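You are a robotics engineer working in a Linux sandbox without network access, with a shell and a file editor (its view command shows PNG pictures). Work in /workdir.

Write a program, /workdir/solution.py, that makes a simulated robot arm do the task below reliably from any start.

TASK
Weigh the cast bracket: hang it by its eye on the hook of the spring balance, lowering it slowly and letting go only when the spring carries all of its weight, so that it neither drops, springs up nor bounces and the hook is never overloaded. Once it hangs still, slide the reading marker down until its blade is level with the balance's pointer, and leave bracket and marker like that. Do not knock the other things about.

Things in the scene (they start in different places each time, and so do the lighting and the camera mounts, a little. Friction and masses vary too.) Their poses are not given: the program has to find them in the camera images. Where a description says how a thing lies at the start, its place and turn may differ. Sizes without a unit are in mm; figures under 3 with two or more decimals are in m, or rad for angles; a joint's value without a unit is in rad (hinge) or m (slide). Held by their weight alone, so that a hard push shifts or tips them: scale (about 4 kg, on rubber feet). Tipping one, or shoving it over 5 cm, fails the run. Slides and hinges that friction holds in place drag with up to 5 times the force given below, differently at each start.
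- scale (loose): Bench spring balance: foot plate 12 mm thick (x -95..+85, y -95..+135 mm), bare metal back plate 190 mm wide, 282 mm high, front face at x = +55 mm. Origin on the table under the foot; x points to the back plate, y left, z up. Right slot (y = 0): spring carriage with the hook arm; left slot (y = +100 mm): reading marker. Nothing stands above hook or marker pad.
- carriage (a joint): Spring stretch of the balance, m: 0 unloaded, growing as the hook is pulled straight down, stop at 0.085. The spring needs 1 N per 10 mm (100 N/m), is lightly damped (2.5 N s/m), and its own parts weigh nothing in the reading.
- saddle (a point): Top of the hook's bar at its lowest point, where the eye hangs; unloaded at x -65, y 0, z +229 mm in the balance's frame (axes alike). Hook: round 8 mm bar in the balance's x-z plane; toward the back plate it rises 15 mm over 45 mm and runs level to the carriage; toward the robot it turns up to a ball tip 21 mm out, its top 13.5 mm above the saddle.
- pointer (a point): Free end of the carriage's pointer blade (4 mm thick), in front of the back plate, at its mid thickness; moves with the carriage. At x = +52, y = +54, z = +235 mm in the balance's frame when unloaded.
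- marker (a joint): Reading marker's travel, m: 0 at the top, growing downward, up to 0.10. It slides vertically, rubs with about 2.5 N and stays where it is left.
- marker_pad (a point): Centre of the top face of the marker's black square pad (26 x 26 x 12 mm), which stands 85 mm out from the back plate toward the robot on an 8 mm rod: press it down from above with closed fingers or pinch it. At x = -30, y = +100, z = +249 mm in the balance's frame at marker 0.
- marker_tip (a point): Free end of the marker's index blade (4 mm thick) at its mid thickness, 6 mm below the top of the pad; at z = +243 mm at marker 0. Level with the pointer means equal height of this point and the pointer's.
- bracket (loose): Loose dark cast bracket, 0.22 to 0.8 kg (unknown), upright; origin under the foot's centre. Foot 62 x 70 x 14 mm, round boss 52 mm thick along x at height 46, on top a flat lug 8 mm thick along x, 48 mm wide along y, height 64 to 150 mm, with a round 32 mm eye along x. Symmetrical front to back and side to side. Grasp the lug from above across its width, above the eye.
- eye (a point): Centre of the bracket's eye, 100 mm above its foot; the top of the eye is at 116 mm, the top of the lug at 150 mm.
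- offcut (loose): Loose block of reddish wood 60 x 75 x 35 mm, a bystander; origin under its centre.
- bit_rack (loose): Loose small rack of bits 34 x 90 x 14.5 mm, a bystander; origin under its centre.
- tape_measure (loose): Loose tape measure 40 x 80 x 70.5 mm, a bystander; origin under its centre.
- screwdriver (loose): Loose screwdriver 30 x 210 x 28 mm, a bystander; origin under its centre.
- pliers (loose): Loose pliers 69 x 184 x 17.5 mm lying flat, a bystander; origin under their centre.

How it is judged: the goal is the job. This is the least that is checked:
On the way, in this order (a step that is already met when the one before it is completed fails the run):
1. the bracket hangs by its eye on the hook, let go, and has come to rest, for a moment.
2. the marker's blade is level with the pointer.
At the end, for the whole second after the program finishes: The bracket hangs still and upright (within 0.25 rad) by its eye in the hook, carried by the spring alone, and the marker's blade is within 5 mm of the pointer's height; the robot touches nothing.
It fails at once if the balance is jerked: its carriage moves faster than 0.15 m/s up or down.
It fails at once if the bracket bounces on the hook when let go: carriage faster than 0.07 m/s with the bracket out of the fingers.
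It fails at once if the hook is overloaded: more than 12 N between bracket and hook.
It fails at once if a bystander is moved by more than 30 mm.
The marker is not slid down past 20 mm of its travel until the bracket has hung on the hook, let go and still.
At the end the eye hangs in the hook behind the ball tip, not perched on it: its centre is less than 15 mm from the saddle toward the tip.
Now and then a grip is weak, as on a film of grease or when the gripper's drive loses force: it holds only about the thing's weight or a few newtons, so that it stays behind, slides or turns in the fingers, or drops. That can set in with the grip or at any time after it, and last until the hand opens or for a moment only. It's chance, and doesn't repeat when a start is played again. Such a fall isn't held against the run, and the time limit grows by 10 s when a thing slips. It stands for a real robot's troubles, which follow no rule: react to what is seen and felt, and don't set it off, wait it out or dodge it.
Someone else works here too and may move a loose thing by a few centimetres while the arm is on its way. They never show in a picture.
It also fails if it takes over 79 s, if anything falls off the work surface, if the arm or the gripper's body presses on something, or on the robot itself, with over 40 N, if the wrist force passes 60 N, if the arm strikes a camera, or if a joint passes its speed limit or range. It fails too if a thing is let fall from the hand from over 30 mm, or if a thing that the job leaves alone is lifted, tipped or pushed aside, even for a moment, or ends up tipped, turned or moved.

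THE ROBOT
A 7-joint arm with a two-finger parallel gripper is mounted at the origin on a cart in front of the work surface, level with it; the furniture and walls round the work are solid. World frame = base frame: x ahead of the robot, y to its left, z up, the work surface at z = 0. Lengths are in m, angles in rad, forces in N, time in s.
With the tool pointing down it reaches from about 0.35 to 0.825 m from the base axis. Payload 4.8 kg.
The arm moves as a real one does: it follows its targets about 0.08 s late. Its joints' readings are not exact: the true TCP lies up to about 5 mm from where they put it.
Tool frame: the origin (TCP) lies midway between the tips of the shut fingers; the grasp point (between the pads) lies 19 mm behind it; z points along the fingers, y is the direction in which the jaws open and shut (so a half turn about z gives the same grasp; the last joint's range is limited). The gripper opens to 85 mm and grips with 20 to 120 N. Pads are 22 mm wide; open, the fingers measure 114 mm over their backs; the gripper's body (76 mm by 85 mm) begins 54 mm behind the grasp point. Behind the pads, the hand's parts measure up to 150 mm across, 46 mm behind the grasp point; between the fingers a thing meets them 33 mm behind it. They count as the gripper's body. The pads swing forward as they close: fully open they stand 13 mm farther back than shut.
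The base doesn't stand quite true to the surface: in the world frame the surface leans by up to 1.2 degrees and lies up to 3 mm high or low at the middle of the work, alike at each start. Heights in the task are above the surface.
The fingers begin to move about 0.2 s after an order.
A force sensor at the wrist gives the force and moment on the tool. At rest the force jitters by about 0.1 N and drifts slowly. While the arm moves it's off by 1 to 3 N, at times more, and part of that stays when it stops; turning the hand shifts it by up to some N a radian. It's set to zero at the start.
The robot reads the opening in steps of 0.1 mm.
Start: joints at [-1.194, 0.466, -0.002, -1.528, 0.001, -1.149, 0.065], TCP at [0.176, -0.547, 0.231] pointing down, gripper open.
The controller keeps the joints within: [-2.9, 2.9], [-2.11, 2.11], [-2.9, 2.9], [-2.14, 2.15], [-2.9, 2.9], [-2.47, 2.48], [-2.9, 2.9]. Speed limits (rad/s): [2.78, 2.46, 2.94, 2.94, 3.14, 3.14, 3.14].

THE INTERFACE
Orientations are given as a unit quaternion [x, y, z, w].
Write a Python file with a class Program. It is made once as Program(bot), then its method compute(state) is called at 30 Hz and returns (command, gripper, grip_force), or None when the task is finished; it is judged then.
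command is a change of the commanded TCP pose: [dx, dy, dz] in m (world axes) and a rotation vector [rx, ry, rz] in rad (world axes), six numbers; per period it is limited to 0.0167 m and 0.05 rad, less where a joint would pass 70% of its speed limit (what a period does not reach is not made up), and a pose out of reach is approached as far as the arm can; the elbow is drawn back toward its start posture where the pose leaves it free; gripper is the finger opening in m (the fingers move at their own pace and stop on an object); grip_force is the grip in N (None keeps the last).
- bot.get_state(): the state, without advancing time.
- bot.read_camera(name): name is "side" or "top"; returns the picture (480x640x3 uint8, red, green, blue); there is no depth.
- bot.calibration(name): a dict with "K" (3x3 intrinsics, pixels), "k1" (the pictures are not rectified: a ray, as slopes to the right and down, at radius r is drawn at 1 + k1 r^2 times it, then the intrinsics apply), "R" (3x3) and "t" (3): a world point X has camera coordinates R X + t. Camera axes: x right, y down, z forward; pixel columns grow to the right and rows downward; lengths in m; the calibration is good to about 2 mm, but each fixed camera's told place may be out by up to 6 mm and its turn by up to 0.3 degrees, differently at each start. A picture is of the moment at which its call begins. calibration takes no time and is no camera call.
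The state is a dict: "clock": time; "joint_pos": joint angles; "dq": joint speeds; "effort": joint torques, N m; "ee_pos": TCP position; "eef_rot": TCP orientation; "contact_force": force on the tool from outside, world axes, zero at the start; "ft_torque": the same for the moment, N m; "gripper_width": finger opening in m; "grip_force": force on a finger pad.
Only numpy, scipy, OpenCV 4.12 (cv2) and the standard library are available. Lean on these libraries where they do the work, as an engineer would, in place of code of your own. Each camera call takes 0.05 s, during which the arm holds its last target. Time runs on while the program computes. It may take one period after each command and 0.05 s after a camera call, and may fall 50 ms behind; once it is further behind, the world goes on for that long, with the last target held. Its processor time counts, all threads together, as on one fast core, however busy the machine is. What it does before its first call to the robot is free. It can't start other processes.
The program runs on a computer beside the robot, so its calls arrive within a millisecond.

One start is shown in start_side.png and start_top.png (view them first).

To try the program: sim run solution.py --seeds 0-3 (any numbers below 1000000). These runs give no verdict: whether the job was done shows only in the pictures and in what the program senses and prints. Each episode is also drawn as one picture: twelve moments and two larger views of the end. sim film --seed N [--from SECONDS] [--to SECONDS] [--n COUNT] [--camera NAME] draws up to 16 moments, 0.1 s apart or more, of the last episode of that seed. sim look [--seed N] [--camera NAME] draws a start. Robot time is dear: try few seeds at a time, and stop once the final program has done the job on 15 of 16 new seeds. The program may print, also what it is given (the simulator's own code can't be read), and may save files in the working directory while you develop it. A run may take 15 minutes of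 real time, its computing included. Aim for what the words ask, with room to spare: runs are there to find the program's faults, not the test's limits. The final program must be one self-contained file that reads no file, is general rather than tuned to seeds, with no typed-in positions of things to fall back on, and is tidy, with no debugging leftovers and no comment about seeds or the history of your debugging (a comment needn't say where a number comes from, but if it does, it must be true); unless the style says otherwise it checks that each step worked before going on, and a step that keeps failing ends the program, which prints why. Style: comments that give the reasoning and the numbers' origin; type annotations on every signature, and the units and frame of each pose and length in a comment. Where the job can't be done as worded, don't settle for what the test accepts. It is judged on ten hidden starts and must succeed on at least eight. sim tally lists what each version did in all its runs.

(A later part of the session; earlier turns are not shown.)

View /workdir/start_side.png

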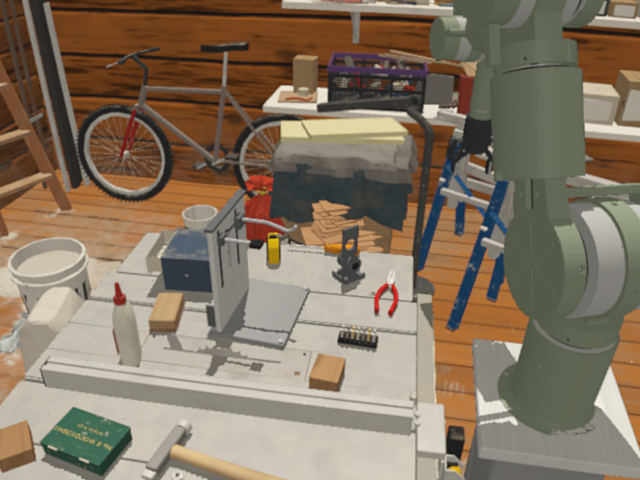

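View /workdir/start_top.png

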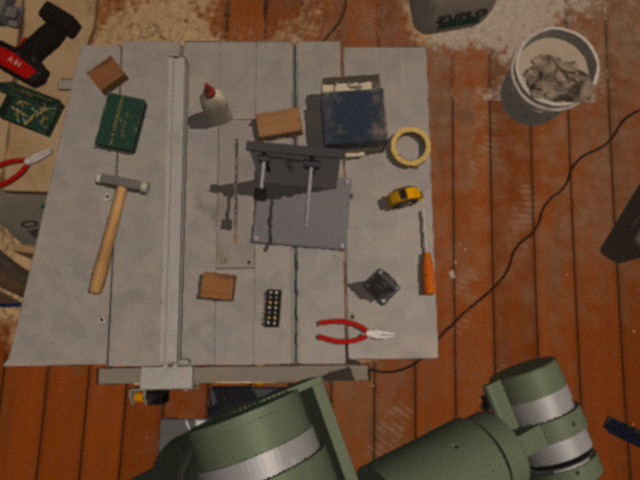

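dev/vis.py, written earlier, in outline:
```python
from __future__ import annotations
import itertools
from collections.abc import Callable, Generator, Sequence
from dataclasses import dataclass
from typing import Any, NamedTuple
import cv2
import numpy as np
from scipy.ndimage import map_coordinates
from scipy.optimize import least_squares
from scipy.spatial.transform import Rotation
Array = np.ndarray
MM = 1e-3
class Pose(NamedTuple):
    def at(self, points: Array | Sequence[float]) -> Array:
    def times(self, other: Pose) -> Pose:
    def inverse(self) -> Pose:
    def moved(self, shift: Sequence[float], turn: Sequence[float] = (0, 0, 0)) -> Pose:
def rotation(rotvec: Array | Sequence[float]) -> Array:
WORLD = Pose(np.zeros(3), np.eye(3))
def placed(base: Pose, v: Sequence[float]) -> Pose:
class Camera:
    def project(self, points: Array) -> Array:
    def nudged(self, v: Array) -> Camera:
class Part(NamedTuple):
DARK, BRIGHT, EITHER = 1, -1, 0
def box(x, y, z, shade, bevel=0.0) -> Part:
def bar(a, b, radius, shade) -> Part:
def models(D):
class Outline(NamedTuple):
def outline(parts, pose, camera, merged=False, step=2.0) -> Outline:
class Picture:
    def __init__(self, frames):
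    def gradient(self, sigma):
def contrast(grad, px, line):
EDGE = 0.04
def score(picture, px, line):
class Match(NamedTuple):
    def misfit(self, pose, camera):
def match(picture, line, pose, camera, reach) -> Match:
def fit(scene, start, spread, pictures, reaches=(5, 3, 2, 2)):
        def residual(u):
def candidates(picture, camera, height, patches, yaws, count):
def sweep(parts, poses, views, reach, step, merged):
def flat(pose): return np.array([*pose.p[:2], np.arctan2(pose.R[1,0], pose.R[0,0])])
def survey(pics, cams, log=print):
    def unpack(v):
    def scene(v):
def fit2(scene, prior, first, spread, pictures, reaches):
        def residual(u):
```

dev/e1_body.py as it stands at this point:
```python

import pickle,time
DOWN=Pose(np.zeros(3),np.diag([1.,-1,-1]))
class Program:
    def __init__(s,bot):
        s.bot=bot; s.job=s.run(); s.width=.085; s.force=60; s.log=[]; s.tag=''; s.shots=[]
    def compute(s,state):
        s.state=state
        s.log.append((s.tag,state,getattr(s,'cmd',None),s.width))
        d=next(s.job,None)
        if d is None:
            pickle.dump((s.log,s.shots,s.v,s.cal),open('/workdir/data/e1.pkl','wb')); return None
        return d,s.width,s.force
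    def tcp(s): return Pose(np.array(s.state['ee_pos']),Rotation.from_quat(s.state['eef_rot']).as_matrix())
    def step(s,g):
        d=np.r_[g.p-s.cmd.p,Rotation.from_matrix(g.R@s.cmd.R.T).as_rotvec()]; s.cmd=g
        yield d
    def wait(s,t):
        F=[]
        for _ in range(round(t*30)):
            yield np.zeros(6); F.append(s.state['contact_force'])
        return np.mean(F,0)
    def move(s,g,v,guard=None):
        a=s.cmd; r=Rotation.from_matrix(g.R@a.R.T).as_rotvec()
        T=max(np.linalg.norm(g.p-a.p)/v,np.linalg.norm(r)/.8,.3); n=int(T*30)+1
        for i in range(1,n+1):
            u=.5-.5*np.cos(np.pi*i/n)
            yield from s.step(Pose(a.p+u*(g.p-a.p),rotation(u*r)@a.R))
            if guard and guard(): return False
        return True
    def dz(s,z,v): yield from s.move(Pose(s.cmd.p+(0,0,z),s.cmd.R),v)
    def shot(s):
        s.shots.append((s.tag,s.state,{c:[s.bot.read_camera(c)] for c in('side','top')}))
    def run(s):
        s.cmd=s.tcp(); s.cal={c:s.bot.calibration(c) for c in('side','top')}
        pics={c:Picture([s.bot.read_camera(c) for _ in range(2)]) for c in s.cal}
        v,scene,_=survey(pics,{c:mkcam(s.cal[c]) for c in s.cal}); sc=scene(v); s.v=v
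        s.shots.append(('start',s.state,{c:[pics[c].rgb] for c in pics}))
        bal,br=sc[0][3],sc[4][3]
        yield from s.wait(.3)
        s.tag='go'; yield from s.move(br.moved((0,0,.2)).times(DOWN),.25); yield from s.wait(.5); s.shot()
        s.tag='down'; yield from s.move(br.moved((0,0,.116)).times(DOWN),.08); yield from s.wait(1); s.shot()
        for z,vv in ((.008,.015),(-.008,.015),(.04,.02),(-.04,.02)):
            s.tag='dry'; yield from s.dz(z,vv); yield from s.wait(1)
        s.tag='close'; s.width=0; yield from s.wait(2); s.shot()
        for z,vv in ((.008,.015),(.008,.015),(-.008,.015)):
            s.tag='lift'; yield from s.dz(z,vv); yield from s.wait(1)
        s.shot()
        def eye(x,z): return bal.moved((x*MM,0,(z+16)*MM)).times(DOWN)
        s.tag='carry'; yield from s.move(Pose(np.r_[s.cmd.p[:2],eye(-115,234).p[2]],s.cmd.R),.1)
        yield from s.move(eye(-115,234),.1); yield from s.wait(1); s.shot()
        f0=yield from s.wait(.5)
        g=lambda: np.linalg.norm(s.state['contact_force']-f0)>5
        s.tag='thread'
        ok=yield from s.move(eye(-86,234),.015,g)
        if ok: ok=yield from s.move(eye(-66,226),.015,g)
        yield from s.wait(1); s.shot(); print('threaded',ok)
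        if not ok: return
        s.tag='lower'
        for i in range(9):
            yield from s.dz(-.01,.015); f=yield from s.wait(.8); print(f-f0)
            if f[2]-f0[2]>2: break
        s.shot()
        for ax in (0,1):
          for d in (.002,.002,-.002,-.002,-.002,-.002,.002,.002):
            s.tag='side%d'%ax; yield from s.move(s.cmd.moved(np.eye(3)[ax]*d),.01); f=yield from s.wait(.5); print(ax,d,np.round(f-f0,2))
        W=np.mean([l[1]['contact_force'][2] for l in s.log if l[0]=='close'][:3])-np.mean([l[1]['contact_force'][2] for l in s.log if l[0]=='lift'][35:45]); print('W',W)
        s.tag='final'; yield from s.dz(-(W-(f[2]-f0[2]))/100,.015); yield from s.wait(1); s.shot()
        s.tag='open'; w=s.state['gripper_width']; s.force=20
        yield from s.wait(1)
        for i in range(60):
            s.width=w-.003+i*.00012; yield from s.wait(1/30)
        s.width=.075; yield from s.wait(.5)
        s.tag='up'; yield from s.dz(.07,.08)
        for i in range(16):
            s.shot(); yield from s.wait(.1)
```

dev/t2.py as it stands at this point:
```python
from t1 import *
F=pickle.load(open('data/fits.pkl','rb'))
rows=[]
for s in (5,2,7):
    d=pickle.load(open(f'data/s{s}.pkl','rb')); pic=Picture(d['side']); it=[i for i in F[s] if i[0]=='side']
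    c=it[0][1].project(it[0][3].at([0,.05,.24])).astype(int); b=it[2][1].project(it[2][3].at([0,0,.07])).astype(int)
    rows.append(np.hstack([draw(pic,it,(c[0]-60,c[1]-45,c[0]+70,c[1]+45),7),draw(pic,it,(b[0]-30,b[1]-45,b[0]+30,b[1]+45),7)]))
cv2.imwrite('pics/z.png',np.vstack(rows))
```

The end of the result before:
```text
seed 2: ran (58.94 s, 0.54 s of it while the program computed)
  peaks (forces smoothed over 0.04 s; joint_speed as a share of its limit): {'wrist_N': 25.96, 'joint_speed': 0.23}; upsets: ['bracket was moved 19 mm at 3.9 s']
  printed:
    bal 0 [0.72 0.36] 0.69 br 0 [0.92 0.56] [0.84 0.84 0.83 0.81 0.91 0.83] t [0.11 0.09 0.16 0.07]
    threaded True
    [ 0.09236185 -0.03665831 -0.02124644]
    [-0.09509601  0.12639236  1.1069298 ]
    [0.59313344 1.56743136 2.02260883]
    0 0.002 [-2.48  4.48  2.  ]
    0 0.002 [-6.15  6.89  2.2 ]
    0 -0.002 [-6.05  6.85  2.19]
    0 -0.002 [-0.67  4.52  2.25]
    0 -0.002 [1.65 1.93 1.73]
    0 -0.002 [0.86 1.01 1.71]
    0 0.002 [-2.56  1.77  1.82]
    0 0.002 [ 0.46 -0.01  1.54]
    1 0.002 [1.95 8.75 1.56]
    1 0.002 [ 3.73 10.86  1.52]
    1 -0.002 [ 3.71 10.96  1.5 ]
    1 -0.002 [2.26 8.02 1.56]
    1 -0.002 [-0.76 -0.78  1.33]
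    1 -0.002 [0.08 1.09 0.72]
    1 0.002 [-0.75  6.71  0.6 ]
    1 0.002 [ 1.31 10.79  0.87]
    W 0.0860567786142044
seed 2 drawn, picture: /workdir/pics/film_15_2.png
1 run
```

```bash
cd /workdir; cat > dev/plot.py <<'E'
import numpy as np,cv2
def plot(t,rows,tags,name,W=1900,H=230):
    im=np.full((H*len(rows),W,3),255,np.uint8); X=(60+(t-t[0])/(t[-1]-t[0])*(W-70)).astype(int)
    for r,(lab,Y) in enumerate(rows):
        Y=np.array(Y).reshape(len(t),-1); lo,hi=Y.min(),Y.max()+1e-9
        f=lambda y:(r*H+H-12-(y-lo)/(hi-lo)*(H-24))
        for y in np.linspace(lo,hi,6):
            cv2.line(im,(60,int(f(y))),(W,int(f(y))),(225,)*3); cv2.putText(im,'%.2f'%y,(0,int(f(y))+4),0,.4,(0,0,0))
        for k in range(Y.shape[1]): cv2.polylines(im,[np.c_[X,f(Y[:,k])].astype(np.int32)],False,[(0,0,255),(0,150,0),(255,0,0)][k%3],1,cv2.LINE_AA)
        cv2.putText(im,lab,(70,r*H+25),0,.6,(0,0,0))
    for i in range(1,len(t)):
        if tags[i]!=tags[i-1]:
            cv2.line(im,(X[i],0),(X[i],len(im)),(180,)*3); cv2.putText(im,'%s %.1f'%(tags[i],t[i]),(X[i],10+12*(i%3)),0,.4,(0,0,0))
    cv2.imwrite(name,im)
E
python3 - <<'E'
import sys,pickle,numpy as np
sys.path.insert(0,'dev')
from plot import plot
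import vis
class U(pickle.Unpickler):
    def find_class(s,m,n): return vis.Pose if n=='Pose' else super().find_class(m,n)
log,shots,v,cal=U(open('data/e1.pkl','rb')).load(); log=log[1:]
g=lambda k:np.array([l[1][k] for l in log]); t=g('clock')
plot(t,[('F',g('contact_force')),('Fz',g('contact_force')[:,2]),('M',g('ft_torque')),('z',g('ee_pos')[:,2]),('err',np.clip((g('ee_pos')-[l[2].p for l in log])*1e3,-3,3)),('w',g('gripper_width')*1e3),('gf',g('grip_force'))],[l[0] for l in log],'pics/p.png')
E
```

View /workdir/pics/p.png

View /workdir/pics/film_15_2.png

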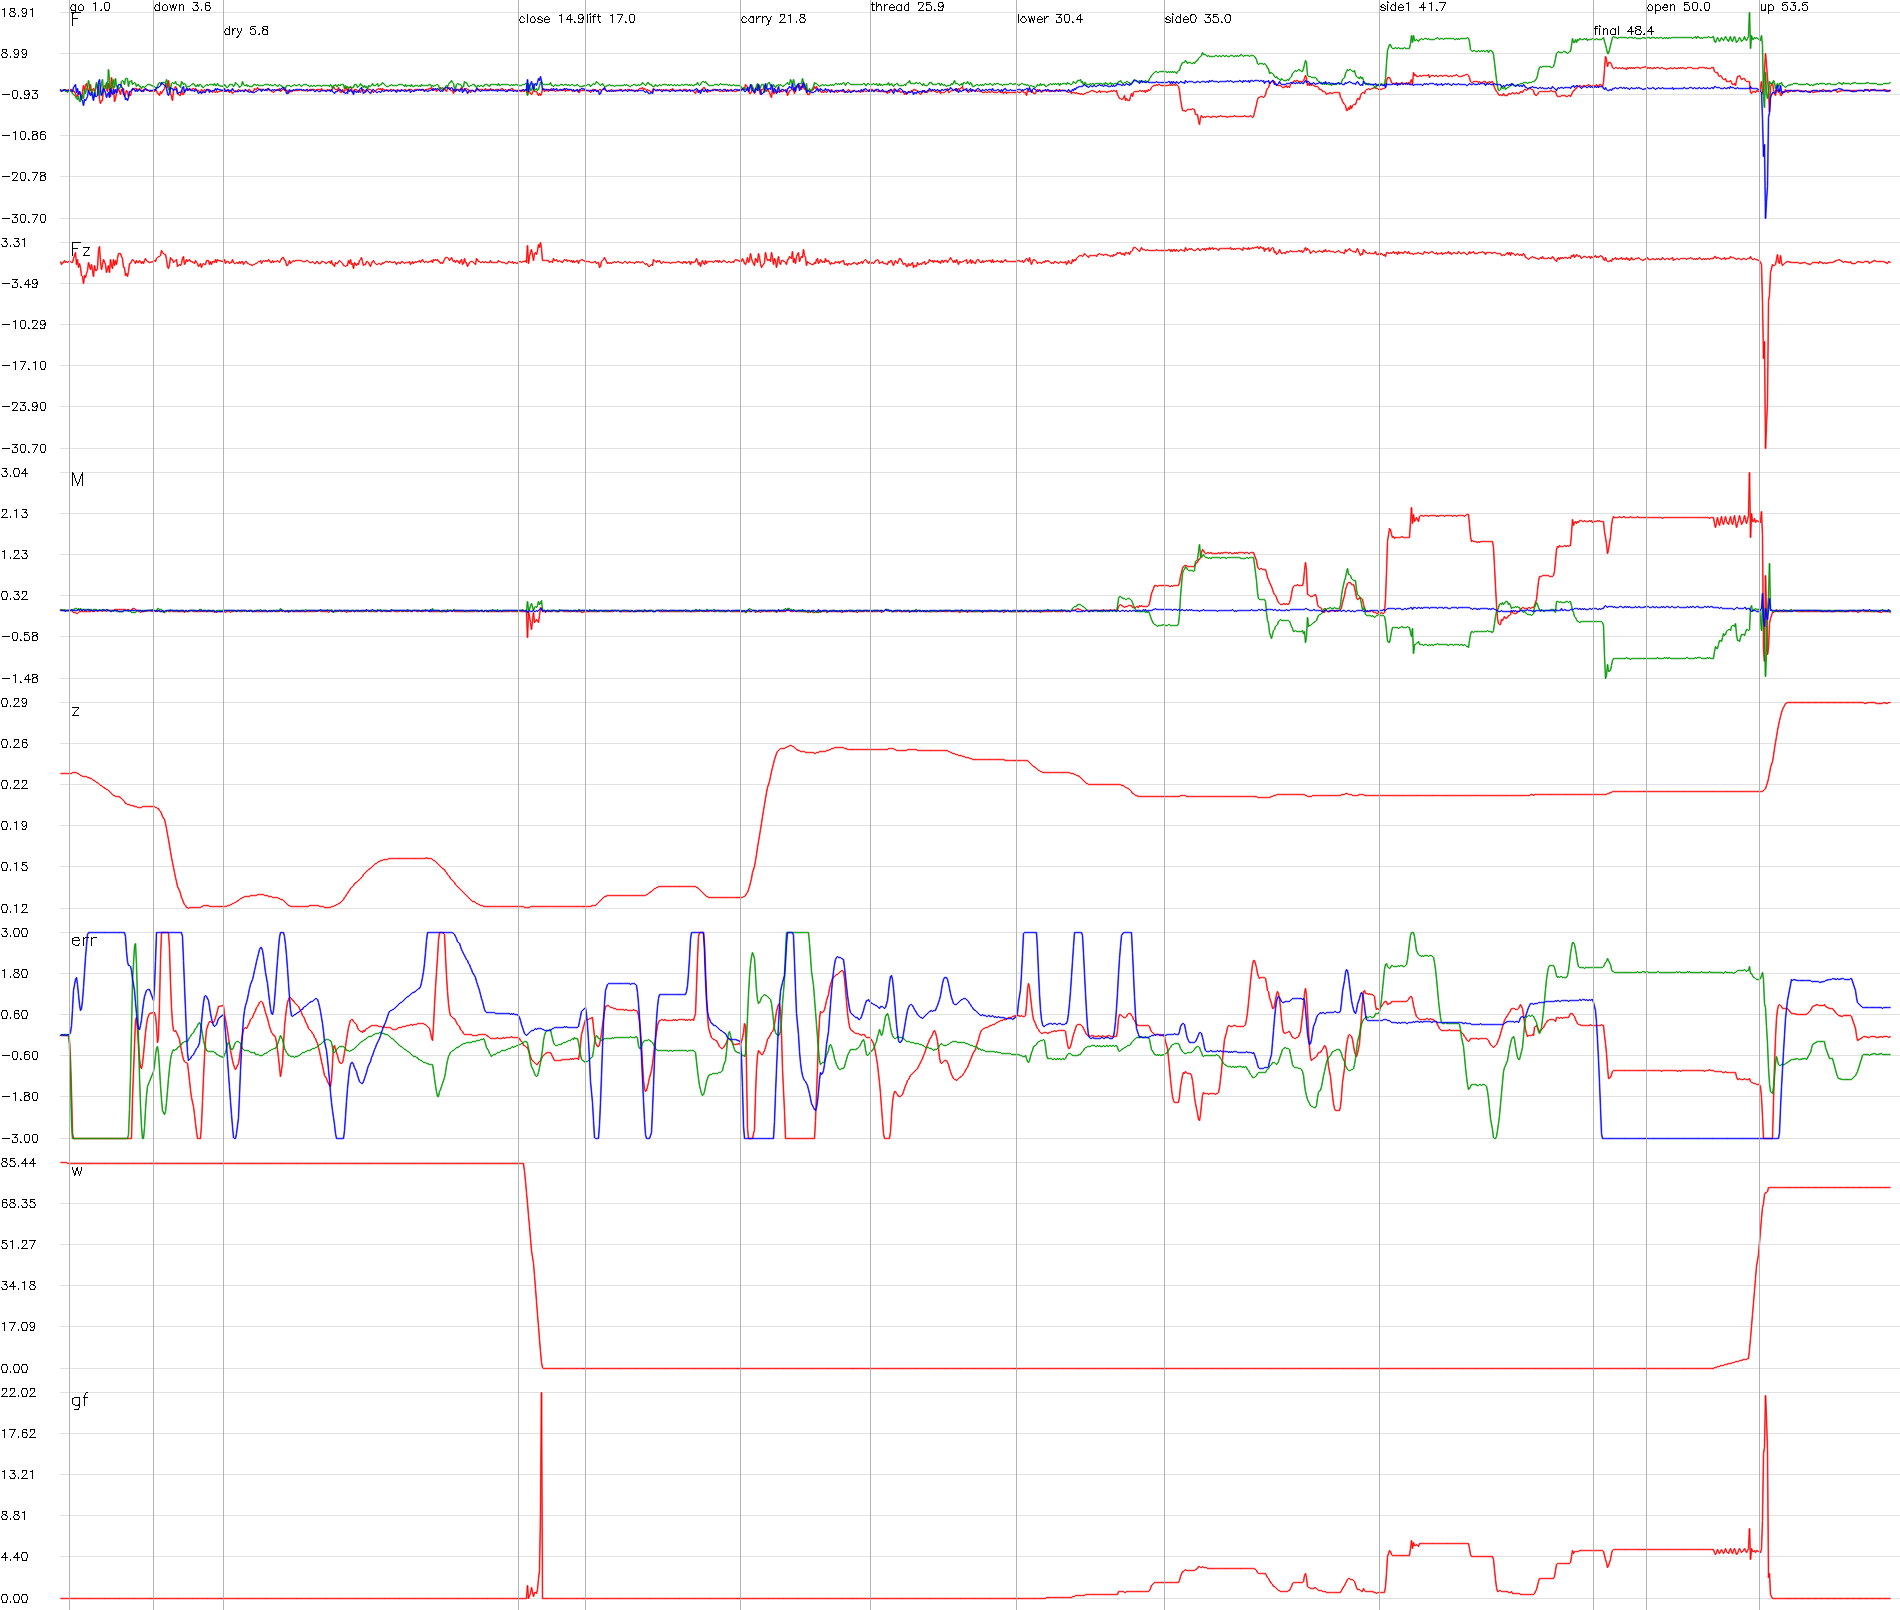

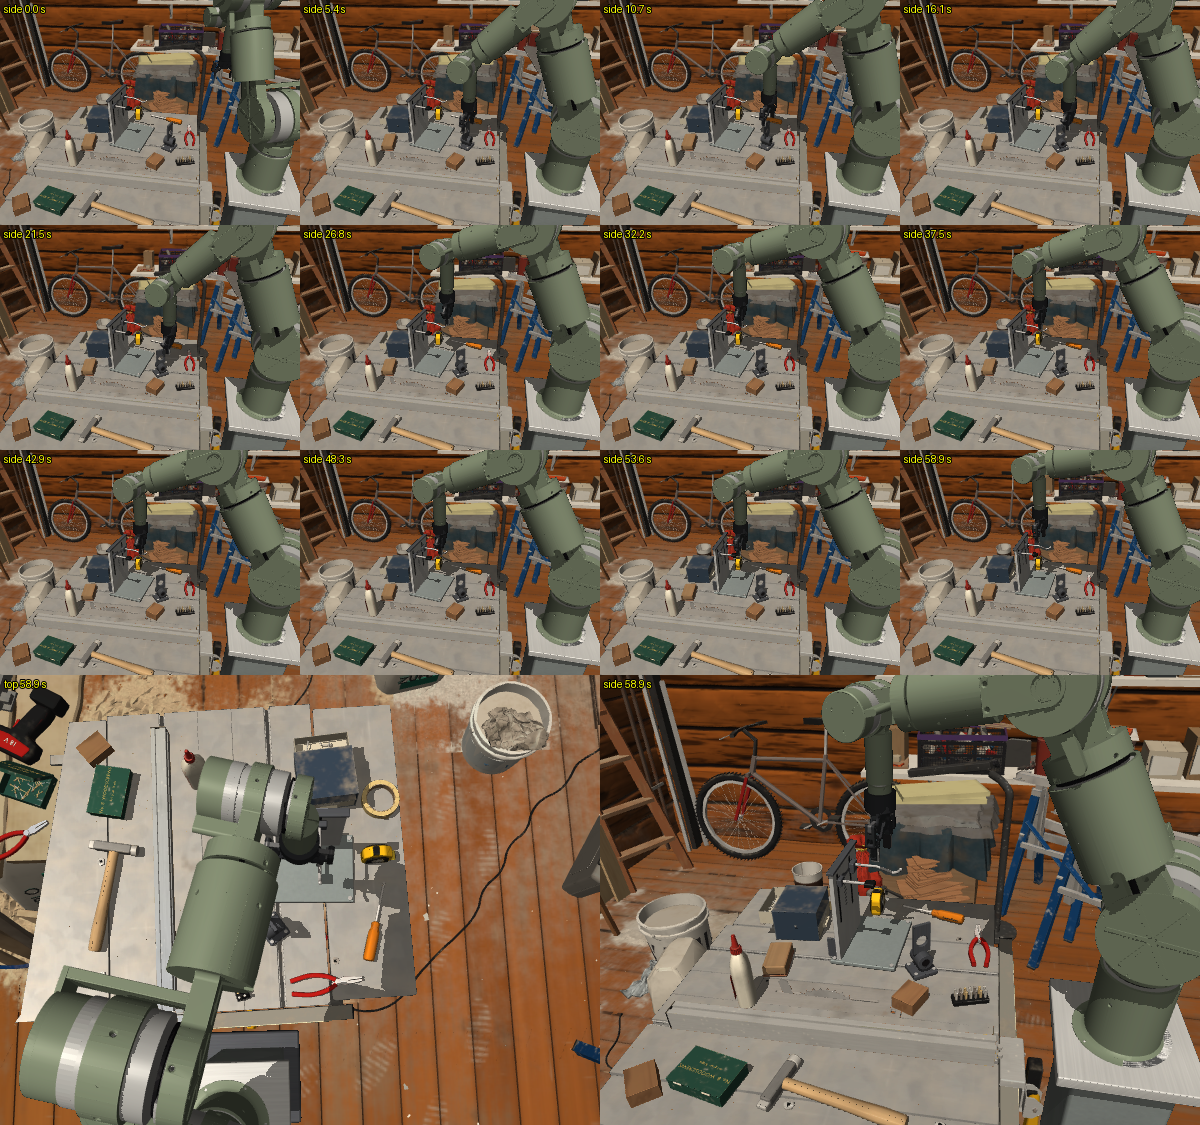

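```bash
cd /workdir; cat > dev/load.py <<'E'
import sys,pickle,numpy as np,cv2
sys.path.insert(0,'dev')
from plot import plot
import vis
class U(pickle.Unpickler):
    def find_class(s,m,n): return vis.Pose if n=='Pose' else super().find_class(m,n)
np.set_printoptions(precision=2,suppress=True,linewidth=200)
E
python3 - <<'E'
exec(open('dev/load.py').read())
log,shots,v,cal=U(open('data/e1.pkl','rb')).load(); log=log[1:]
L=log
log=[l for l in L if l[1]['clock']<33 and l[1]['clock']>3]
g=lambda k:np.array([l[1][k] for l in log]); t=g('clock')
e=(g('ee_pos')-[l[2].p for l in log])*1e3
from scipy.spatial.transform import Rotation as R
er=(R.from_quat(g('eef_rot'))*R.from_matrix([l[2].R for l in log]).inv()).as_rotvec()*1e3
plot(t,[('Fxy',g('contact_force')[:,:2]),('Fz',np.clip(g('contact_force')[:,2],-1,1)),('M',np.clip(g('ft_torque'),-.05,.05)),('z',g('ee_pos')[:,2]),('err',np.clip(e,-8,8)),('rot err',np.clip(er,-15,15)),('eff',g('effort')[:,[3]])],[l[0] for l in log],'pics/p.png')
for l in L:
    if 3.5<l[1]['clock']<4.1 or 48.3<l[1]['clock']<49.6: print(round(l[1]['clock'],2),l[1]['ee_pos']*1e3,l[2].p*1e3)
ims=[cv2.resize(s[2]['side'][0][130:370,230:410,::-1].astype(np.uint8),None,fx=2.5,fy=2.5,interpolation=cv2.INTER_CUBIC) for s in shots[:8]]
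cv2.imwrite('pics/z.png',np.vstack([np.hstack(ims[:4]),np.hstack(ims[4:])]))
E
```

View /workdir/pics/p.png

View /workdir/pics/z.png

```text
3.58 [ 447.4  -137.72  202.55] [ 446.75 -136.66  201.55]
3.62 [ 447.39 -137.53  202.36] [ 446.74 -136.65  200.95]
3.65 [ 447.29 -137.25  202.13] [ 446.73 -136.64  199.95]
3.68 [ 447.   -137.01  201.82] [ 446.72 -136.62  198.56]
3.72 [ 446.48 -136.92  201.33] [ 446.7 -136.6  196.8]
3.75 [ 446.63 -137.12  200.59] [ 446.68 -136.57  194.68]
3.78 [ 447.57 -137.52  199.54] [ 446.66 -136.54  192.22]
3.82 [ 448.83 -137.98  198.21] [ 446.63 -136.5   189.46]
3.85 [ 450.2  -138.35  196.53] [ 446.6  -136.46  186.4 ]
3.88 [ 451.6  -138.63  194.44] [ 446.57 -136.42  183.09]
3.92 [ 452.52 -138.7   191.66] [ 446.53 -136.38  179.56]
3.95 [ 452.73 -138.55  188.13] [ 446.5  -136.33  175.83]
3.98 [ 452.25 -138.23  183.96] [ 446.46 -136.28  171.95]
4.02 [ 451.28 -137.84  179.34] [ 446.42 -136.23  167.95]
4.05 [ 450.08 -137.44  174.47] [ 446.38 -136.18  163.88]
4.08 [ 448.87 -137.09  169.53] [ 446.34 -136.12  159.76]
48.32 [ 598.63 -200.45  212.47] [ 598.34 -202.4   211.45]
48.35 [ 598.63 -200.44  212.46] [ 598.34 -202.4   211.52]
48.38 [ 598.63 -200.45  212.47] [ 598.34 -202.4   211.74]
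48.42 [ 598.63 -200.44  212.46] [ 598.34 -202.4   212.1 ]
48.45 [ 598.63 -200.44  212.47] [ 598.34 -202.4   212.59]
48.48 [ 598.63 -200.44  212.46] [ 598.34 -202.4   213.18]
48.52 [ 598.63 -200.44  212.47] [ 598.34 -202.4   213.86]
48.55 [ 598.63 -200.44  212.47] [ 598.34 -202.4   214.59]
48.58 [ 598.64 -200.44  212.47] [ 598.34 -202.4   215.35]
48.62 [ 598.63 -200.44  212.46] [ 598.34 -202.4   216.11]
48.65 [ 598.62 -200.42  212.46] [ 598.34 -202.4   216.85]
48.68 [ 598.33 -200.36  212.6 ] [ 598.34 -202.4   217.52]
48.72 [ 598.08 -200.29  212.81] [ 598.34 -202.4   218.11]
48.75 [ 597.8  -200.27  213.1 ] [ 598.34 -202.4   218.6 ]
48.78 [ 597.39 -200.18  213.43] [ 598.34 -202.4   218.96]
48.82 [ 597.06 -200.24  213.84] [ 598.34 -202.4   219.18]
48.85 [ 597.09 -200.35  214.36] [ 598.34 -202.4   219.26]
48.88 [ 597.19 -200.49  214.84] [ 598.34 -202.4   219.26]
48.92 [ 597.26 -200.56  215.22] [ 598.34 -202.4   219.26]
48.95 [ 597.31 -200.57  215.44] [ 598.34 -202.4   219.26]
48.98 [ 597.31 -200.59  215.53] [ 598.34 -202.4   219.26]
49.02 [ 597.31 -200.58  215.52] [ 598.34 -202.4   219.26]
49.05 [ 597.3  -200.59  215.52] [ 598.34 -202.4   219.26]
49.08 [ 597.31 -200.57  215.53] [ 598.34 -202.4   219.26]
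49.12 [ 597.3  -200.58  215.51] [ 598.34 -202.4   219.26]
49.15 [ 597.31 -200.57  215.52] [ 598.34 -202.4   219.26]
49.18 [ 597.31 -200.57  215.52] [ 598.34 -202.4   219.26]
49.22 [ 597.3  -200.57  215.52] [ 598.34 -202.4   219.26]
49.25 [ 597.31 -200.57  215.53] [ 598.34 -202.4   219.26]
49.28 [ 597.3  -200.57  215.52] [ 598.34 -202.4   219.26]
49.32 [ 597.3  -200.58  215.52] [ 598.34 -202.4   219.26]
49.35 [ 597.3  -200.58  215.52] [ 598.34 -202.4   219.26]
49.38 [ 597.3  -200.59  215.52] [ 598.34 -202.4   219.26]
49.42 [ 597.3  -200.57  215.53] [ 598.34 -202.4   219.26]
49.45 [ 597.3  -200.58  215.53] [ 598.34 -202.4   219.26]
49.48 [ 597.31 -200.58  215.52] [ 598.34 -202.4   219.26]
49.52 [ 597.31 -200.58  215.52] [ 598.34 -202.4   219.26]
49.55 [ 597.31 -200.57  215.52] [ 598.34 -202.4   219.26]
49.58 [ 597.31 -200.59  215.53] [ 598.34 -202.4   219.26]
```

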